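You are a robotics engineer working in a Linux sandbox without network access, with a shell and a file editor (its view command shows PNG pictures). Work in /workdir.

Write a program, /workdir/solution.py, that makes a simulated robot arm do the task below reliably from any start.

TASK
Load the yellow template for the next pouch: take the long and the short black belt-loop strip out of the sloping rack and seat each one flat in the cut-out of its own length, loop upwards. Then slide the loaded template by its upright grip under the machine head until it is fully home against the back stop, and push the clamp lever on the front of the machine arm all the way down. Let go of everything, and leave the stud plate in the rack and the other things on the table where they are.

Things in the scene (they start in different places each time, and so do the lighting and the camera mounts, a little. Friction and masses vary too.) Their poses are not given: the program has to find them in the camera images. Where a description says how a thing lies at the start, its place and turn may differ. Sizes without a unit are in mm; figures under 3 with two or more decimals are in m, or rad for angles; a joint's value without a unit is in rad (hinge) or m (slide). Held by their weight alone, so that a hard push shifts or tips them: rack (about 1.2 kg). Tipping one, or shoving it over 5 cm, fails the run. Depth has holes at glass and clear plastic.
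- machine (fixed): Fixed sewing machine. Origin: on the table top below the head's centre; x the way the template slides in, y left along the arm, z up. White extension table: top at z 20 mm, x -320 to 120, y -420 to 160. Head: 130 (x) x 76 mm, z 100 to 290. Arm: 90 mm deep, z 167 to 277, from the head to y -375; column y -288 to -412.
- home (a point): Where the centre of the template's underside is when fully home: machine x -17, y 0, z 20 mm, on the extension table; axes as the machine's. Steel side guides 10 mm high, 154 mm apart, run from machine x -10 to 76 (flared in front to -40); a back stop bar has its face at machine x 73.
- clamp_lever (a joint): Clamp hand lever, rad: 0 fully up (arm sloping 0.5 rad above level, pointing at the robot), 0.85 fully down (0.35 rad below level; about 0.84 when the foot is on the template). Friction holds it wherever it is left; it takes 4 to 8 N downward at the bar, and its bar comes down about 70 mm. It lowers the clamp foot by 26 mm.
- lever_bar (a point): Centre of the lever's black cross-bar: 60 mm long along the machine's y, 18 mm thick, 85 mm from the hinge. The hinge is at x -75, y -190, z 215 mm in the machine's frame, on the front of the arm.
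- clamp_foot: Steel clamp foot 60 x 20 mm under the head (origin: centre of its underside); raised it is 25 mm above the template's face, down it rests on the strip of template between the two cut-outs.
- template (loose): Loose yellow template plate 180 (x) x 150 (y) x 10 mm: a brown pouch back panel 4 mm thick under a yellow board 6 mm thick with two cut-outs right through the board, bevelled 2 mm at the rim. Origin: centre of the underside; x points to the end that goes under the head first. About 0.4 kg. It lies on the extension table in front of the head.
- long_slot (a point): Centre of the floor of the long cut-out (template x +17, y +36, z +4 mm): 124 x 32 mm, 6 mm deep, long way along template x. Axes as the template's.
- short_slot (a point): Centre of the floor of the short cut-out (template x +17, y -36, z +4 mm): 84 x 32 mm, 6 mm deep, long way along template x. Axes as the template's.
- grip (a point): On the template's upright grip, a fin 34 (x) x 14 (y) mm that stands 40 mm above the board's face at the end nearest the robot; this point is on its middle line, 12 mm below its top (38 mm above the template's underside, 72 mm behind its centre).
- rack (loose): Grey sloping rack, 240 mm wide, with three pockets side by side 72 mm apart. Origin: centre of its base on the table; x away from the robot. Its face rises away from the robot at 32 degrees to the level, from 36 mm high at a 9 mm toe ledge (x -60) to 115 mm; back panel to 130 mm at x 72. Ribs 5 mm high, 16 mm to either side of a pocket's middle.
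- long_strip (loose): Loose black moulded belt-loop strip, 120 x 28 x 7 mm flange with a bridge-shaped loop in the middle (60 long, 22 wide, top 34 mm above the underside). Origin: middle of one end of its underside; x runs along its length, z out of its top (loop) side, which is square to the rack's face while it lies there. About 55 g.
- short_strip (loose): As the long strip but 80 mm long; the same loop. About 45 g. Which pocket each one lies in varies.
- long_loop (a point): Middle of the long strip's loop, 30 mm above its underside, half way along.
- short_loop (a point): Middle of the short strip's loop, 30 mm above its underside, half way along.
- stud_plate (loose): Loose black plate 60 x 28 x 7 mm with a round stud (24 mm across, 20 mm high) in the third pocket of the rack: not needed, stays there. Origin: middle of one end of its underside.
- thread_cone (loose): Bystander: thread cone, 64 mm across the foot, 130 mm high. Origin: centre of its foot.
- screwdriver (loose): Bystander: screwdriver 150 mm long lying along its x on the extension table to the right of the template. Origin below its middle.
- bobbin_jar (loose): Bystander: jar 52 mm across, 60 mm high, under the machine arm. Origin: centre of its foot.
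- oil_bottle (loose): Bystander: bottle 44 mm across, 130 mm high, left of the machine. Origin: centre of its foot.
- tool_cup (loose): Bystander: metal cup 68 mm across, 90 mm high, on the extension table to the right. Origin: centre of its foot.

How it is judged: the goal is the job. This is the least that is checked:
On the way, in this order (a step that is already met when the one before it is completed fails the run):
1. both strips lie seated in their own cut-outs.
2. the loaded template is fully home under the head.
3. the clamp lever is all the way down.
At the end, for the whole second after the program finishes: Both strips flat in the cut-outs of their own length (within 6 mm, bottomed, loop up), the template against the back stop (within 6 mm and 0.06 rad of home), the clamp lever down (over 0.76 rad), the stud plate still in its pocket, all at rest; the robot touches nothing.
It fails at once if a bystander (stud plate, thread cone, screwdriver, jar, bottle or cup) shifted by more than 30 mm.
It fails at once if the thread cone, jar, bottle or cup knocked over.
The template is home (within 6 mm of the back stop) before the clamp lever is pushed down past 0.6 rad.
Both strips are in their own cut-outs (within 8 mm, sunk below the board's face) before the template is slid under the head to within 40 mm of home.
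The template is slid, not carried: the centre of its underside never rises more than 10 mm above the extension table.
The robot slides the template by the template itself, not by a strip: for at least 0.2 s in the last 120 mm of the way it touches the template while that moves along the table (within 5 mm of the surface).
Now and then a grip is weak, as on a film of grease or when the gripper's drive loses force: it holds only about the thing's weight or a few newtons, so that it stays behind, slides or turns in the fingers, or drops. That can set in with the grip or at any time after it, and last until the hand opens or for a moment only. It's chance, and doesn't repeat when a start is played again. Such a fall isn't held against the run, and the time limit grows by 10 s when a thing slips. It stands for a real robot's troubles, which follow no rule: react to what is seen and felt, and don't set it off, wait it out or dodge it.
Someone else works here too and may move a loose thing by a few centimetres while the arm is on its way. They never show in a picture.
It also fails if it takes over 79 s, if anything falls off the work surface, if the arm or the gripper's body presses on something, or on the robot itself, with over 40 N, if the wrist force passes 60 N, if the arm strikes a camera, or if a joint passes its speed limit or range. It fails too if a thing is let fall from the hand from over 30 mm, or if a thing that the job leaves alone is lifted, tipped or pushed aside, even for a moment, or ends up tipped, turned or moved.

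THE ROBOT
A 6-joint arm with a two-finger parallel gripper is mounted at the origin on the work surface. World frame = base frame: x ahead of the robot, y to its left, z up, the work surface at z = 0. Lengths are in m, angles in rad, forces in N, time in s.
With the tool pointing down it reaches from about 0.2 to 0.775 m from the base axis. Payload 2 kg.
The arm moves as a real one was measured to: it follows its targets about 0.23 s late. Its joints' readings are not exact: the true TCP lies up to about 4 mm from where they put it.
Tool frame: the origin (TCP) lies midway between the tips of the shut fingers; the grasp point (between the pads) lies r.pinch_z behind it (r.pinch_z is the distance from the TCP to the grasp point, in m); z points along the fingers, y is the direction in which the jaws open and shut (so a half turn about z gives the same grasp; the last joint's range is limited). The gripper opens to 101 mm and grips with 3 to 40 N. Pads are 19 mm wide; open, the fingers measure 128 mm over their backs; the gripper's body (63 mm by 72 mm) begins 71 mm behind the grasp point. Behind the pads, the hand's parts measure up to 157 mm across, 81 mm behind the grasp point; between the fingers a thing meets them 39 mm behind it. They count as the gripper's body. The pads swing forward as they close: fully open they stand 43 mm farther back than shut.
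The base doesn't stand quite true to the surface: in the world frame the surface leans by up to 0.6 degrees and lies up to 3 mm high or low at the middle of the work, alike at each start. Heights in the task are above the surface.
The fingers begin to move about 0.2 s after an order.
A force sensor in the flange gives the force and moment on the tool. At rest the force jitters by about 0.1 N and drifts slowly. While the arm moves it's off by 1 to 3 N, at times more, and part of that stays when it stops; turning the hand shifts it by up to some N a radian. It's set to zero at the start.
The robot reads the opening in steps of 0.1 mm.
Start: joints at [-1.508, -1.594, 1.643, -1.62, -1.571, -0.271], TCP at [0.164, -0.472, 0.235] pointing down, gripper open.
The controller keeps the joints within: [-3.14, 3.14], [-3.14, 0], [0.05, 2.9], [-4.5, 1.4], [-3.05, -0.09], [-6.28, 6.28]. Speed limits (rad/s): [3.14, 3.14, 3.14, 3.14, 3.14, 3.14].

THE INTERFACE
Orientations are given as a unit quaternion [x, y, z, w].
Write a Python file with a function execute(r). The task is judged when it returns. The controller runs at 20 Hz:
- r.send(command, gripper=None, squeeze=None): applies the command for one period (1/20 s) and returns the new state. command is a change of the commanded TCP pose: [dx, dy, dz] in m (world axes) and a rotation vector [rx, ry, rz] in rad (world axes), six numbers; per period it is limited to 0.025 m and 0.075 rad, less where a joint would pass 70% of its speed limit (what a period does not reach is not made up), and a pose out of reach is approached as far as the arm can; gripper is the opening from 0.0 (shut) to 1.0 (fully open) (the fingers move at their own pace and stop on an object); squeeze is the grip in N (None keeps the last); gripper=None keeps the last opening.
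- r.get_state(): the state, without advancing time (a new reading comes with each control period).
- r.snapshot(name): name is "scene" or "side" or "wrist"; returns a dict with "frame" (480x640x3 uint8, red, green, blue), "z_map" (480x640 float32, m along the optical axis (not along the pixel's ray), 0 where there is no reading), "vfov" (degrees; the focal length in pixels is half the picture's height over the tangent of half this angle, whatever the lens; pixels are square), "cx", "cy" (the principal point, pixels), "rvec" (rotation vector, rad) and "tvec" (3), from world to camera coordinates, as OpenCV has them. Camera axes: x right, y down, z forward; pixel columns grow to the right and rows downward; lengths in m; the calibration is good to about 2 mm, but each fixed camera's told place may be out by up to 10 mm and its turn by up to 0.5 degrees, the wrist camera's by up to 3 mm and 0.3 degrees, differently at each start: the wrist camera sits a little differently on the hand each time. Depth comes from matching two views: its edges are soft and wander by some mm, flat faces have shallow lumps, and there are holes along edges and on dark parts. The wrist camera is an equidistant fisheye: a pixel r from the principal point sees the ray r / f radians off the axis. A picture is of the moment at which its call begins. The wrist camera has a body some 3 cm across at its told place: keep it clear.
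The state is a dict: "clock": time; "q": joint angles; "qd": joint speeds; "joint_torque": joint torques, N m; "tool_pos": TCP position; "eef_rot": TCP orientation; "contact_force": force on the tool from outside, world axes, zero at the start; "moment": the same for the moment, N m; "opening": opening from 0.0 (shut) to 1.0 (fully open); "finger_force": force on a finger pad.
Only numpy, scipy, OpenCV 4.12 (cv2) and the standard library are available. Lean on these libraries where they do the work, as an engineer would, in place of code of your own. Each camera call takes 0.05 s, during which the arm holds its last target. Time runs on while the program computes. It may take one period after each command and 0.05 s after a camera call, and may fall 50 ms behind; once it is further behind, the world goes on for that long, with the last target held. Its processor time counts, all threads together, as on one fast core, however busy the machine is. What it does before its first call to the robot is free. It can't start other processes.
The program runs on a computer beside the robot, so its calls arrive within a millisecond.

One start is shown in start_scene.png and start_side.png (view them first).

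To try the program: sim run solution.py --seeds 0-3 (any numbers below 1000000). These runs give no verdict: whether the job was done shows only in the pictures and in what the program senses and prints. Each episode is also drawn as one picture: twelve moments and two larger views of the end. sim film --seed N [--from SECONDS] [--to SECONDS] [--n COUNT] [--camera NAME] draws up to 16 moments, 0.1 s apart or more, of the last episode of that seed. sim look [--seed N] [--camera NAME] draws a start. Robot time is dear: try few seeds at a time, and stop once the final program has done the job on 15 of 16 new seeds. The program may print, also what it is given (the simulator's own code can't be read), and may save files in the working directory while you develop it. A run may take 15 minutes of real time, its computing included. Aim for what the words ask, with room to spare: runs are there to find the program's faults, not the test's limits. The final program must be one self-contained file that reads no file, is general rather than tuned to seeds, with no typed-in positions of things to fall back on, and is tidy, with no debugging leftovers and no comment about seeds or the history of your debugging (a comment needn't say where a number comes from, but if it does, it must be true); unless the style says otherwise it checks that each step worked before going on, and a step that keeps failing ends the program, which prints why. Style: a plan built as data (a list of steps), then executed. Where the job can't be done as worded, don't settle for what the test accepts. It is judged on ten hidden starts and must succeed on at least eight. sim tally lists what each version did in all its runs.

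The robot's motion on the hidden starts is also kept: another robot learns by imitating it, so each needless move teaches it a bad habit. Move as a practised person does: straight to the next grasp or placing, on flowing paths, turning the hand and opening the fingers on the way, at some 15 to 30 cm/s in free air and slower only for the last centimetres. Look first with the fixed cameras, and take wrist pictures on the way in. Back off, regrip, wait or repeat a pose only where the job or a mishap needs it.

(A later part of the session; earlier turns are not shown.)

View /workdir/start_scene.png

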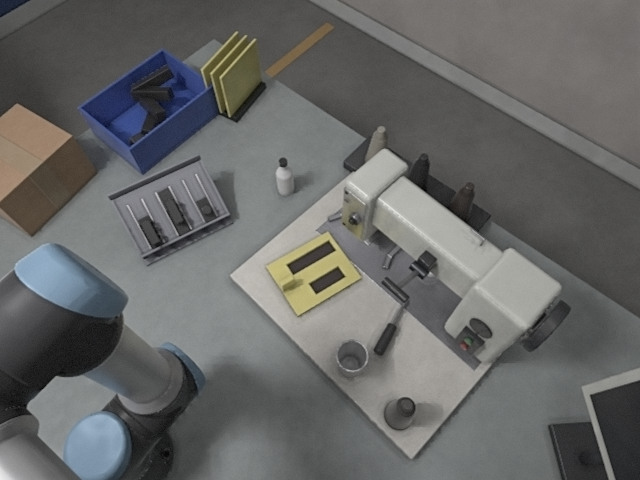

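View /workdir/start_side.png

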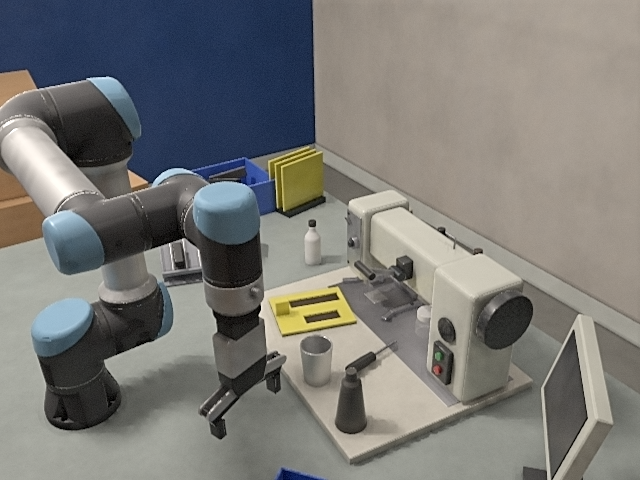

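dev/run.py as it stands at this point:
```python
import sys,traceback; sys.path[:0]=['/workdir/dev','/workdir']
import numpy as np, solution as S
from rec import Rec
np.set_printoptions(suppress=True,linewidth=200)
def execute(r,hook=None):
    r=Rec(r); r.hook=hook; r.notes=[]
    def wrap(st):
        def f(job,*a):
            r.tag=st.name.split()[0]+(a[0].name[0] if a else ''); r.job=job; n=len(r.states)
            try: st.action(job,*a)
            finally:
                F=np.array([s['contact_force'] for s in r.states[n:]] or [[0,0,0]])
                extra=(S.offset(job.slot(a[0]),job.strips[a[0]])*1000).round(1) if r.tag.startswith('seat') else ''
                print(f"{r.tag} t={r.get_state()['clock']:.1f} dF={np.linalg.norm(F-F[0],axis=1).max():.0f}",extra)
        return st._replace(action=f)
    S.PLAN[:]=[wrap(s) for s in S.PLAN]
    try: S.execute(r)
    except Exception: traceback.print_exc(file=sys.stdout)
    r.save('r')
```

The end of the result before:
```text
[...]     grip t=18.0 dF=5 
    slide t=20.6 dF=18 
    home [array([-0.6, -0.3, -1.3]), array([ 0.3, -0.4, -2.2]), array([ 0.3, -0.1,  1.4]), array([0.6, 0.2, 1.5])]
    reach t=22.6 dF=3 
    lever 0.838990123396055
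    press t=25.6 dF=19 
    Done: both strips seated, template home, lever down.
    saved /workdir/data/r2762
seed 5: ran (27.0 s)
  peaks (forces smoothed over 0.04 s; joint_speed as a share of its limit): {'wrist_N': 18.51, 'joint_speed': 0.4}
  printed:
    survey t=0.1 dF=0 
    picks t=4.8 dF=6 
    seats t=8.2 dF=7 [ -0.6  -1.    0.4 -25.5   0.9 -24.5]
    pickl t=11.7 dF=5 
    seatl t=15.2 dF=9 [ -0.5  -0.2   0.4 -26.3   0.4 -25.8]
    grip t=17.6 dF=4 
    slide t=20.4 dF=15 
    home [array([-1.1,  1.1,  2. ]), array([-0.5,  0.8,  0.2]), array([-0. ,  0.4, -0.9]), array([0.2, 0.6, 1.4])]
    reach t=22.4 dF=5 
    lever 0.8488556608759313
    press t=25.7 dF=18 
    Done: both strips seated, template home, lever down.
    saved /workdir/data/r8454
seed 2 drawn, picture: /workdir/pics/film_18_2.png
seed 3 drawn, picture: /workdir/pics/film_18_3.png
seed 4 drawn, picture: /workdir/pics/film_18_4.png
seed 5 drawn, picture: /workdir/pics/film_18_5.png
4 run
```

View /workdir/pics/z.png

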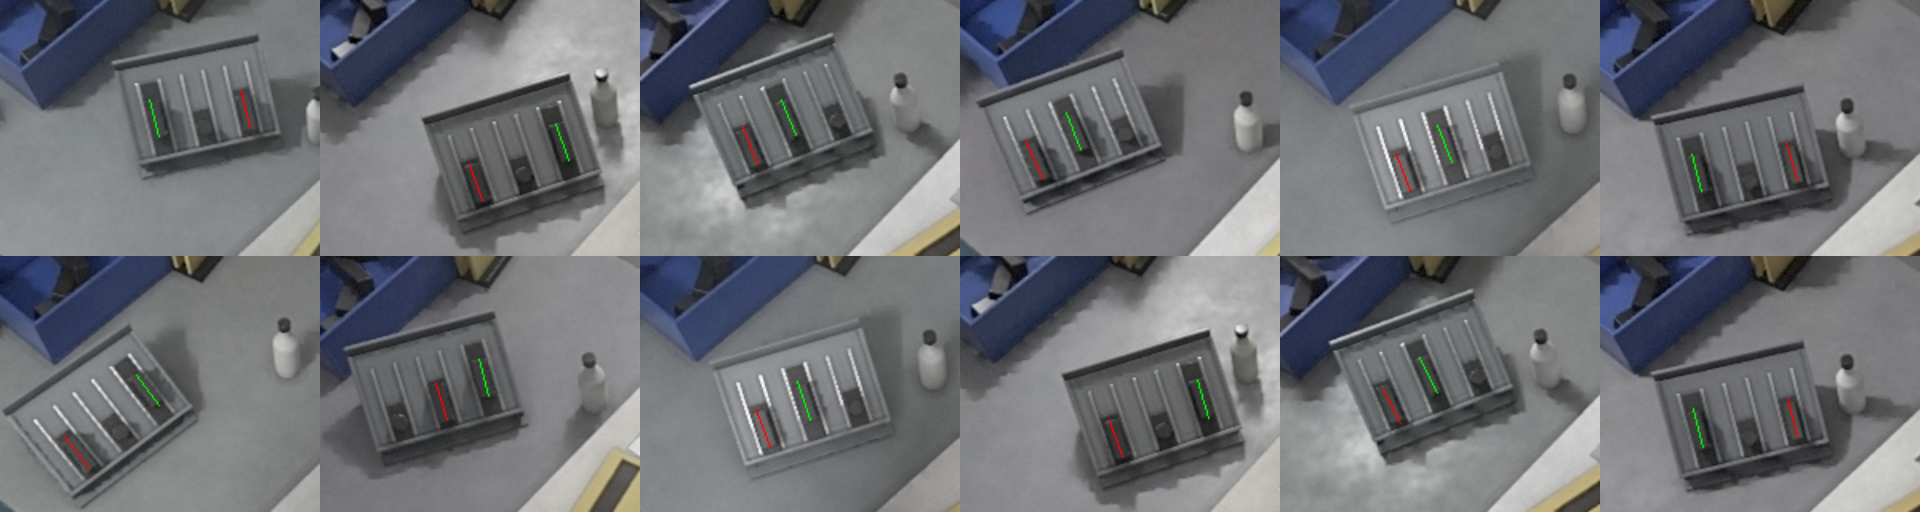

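```bash
cd /workdir; cat > dev/drop.py <<'E'
import sys; sys.path[:0]=['/workdir/dev','/workdir']
import run, numpy as np, os
def execute(r):
    rng=np.random.default_rng(); when={'seats':int(rng.integers(4,36)),'seatl':int(rng.integers(4,36))}; n={}
    print('drop at',when)
    def hook(s,c,g,q):
        n[s.tag]=n.get(s.tag,0)+1
        if s.tag in when and 0<=n[s.tag]-when[s.tag]<3: g=.26
        return c,g,q
    run.execute(r,hook)
E
sim run dev/drop.py --seeds 6-9
```

```text
seed 6: ran (13.32 s, 1.48 s of it while the program computed)
  peaks (forces smoothed over 0.04 s; joint_speed as a share of its limit): {'wrist_N': 4.34, 'joint_speed': 0.34}
  printed:
    drop at {'seats': 18, 'seatl': 18}
    survey t=0.2 dF=0 
    picks t=5.0 dF=6 
    seats t=6.3 dF=7 [-167.1  264.2  120.8 1042.1  379.    -5.5]
    Could not seat the short strip: the short strip slipped out of the fingers.
    found [ 0.396  0.385  0.073  1.604  0.544 -1.653]
    picks t=7.6 dF=4 
    Could not pick the short strip: the short strip has fallen over.
    found [ 0.374  0.456  0.115 -0.118  0.025  2.168]
    picks t=9.4 dF=3 
    Could not pick the short strip: the short strip has fallen over.
    found [ 0.45   0.427  0.114 -0.132 -0.001 -2.566]
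    picks t=10.7 dF=2 
    Could not pick the short strip: the short strip has fallen over.
    found [ 0.291  0.637  0.08   0.137  0.106 -1.594]
    picks t=12.0 dF=2 
    Could not pick the short strip: the short strip has fallen over.
    Stopping: that step failed 4 times.
    saved /workdir/data/r1840
seed 7: ran (14.72 s, 2.02 s of it while the program computed)
  peaks (forces smoothed over 0.04 s; joint_speed as a share of its limit): {'wrist_N': 4.53, 'joint_speed': 0.45}
  printed:
    drop at {'seats': 25, 'seatl': 15}
    survey t=0.2 dF=0 
    picks t=5.1 dF=7 
    seats t=6.8 dF=8 [ -7.2  92.7  97.5 214.7 135.    1.8]
    Could not seat the short strip: the short strip slipped out of the fingers.
    found [0.602 0.268 0.053 0.96  0.541 2.99 ]
    picks t=8.3 dF=3 
    Could not pick the short strip: the short strip has fallen over.
    found [ 0.566  0.443  0.12  -0.621  0.025  2.275]
    picks t=10.2 dF=3 
    Could not pick the short strip: the short strip has fallen over.
    found [ 0.6    0.392  0.113 -0.377  0.147 -2.623]
    picks t=12.1 dF=2 
    Could not pick the short strip: the short strip has fallen over.
    found [ 0.736  0.552  0.092  0.015 -0.268 -1.604]
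    picks t=13.4 dF=2 
    Could not pick the short strip: the short strip has fallen over.
    Stopping: that step failed 4 times.
    saved /workdir/data/r3398
seed 8: ran (13.97 s, 1.42 s of it while the program computed)
  peaks (forces smoothed over 0.04 s; joint_speed as a share of its limit): {'wrist_N': 4.26, 'joint_speed': 0.44}
  printed:
    drop at {'seats': 20, 'seatl': 8}
    survey t=0.1 dF=0 
    picks t=4.9 dF=5 
    seats t=6.3 dF=7 [-41.3 206.5 118.6 570.3 303.5  -1.3]
    Could not seat the short strip: the short strip slipped out of the fingers.
    found [ 0.534  0.19   0.018  0.051 -0.006 -1.672]
    picks t=7.7 dF=5 
    Could not pick the short strip: the short strip has fallen over.
    found [ 0.493  0.421  0.111 -0.652 -0.074 -2.604]
    picks t=9.0 dF=3 
    Could not pick the short strip: the short strip has fallen over.
    found [0.529 0.221 0.009 0.064 0.018 1.231]
    picks t=11.0 dF=2 
    Could not pick the short strip: the short strip has fallen over.
    found [ 0.522  0.418  0.122 -0.523  0.022 -2.217]
    picks t=12.7 dF=2 
    Could not pick the short strip: the short strip has fallen over.
    Stopping: that step failed 4 times.
    saved /workdir/data/r9074
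seed 9: stopped at 9.41 s: the arm or the gripper's body pressed on something with over 40 N (gripper body/arm wrist3 on clamp_lever_c2) (9.41 s, 0.45 s of it while the program computed)
  peaks (forces smoothed over 0.04 s; joint_speed as a share of its limit): {'wrist_N': 52.18, 'joint_speed': 0.44}
  printed:
    drop at {'seats': 32, 'seatl': 11}
    survey t=0.2 dF=0 
    picks t=4.8 dF=5 
    seats t=7.0 dF=7 [-0.6  1.2 31.4  2.6  3.7  3. ]
    Could not seat the short strip: the short strip slipped out of the fingers.
    found [ 0.587 -0.293  0.019  0.327  0.004  0.174]
seed 6 drawn, picture: /workdir/pics/film_22_6.png
seed 7 drawn, picture: /workdir/pics/film_22_7.png
seed 8 drawn, picture: /workdir/pics/film_22_8.png
seed 9 drawn, picture: /workdir/pics/film_22_9.png
4 run
```

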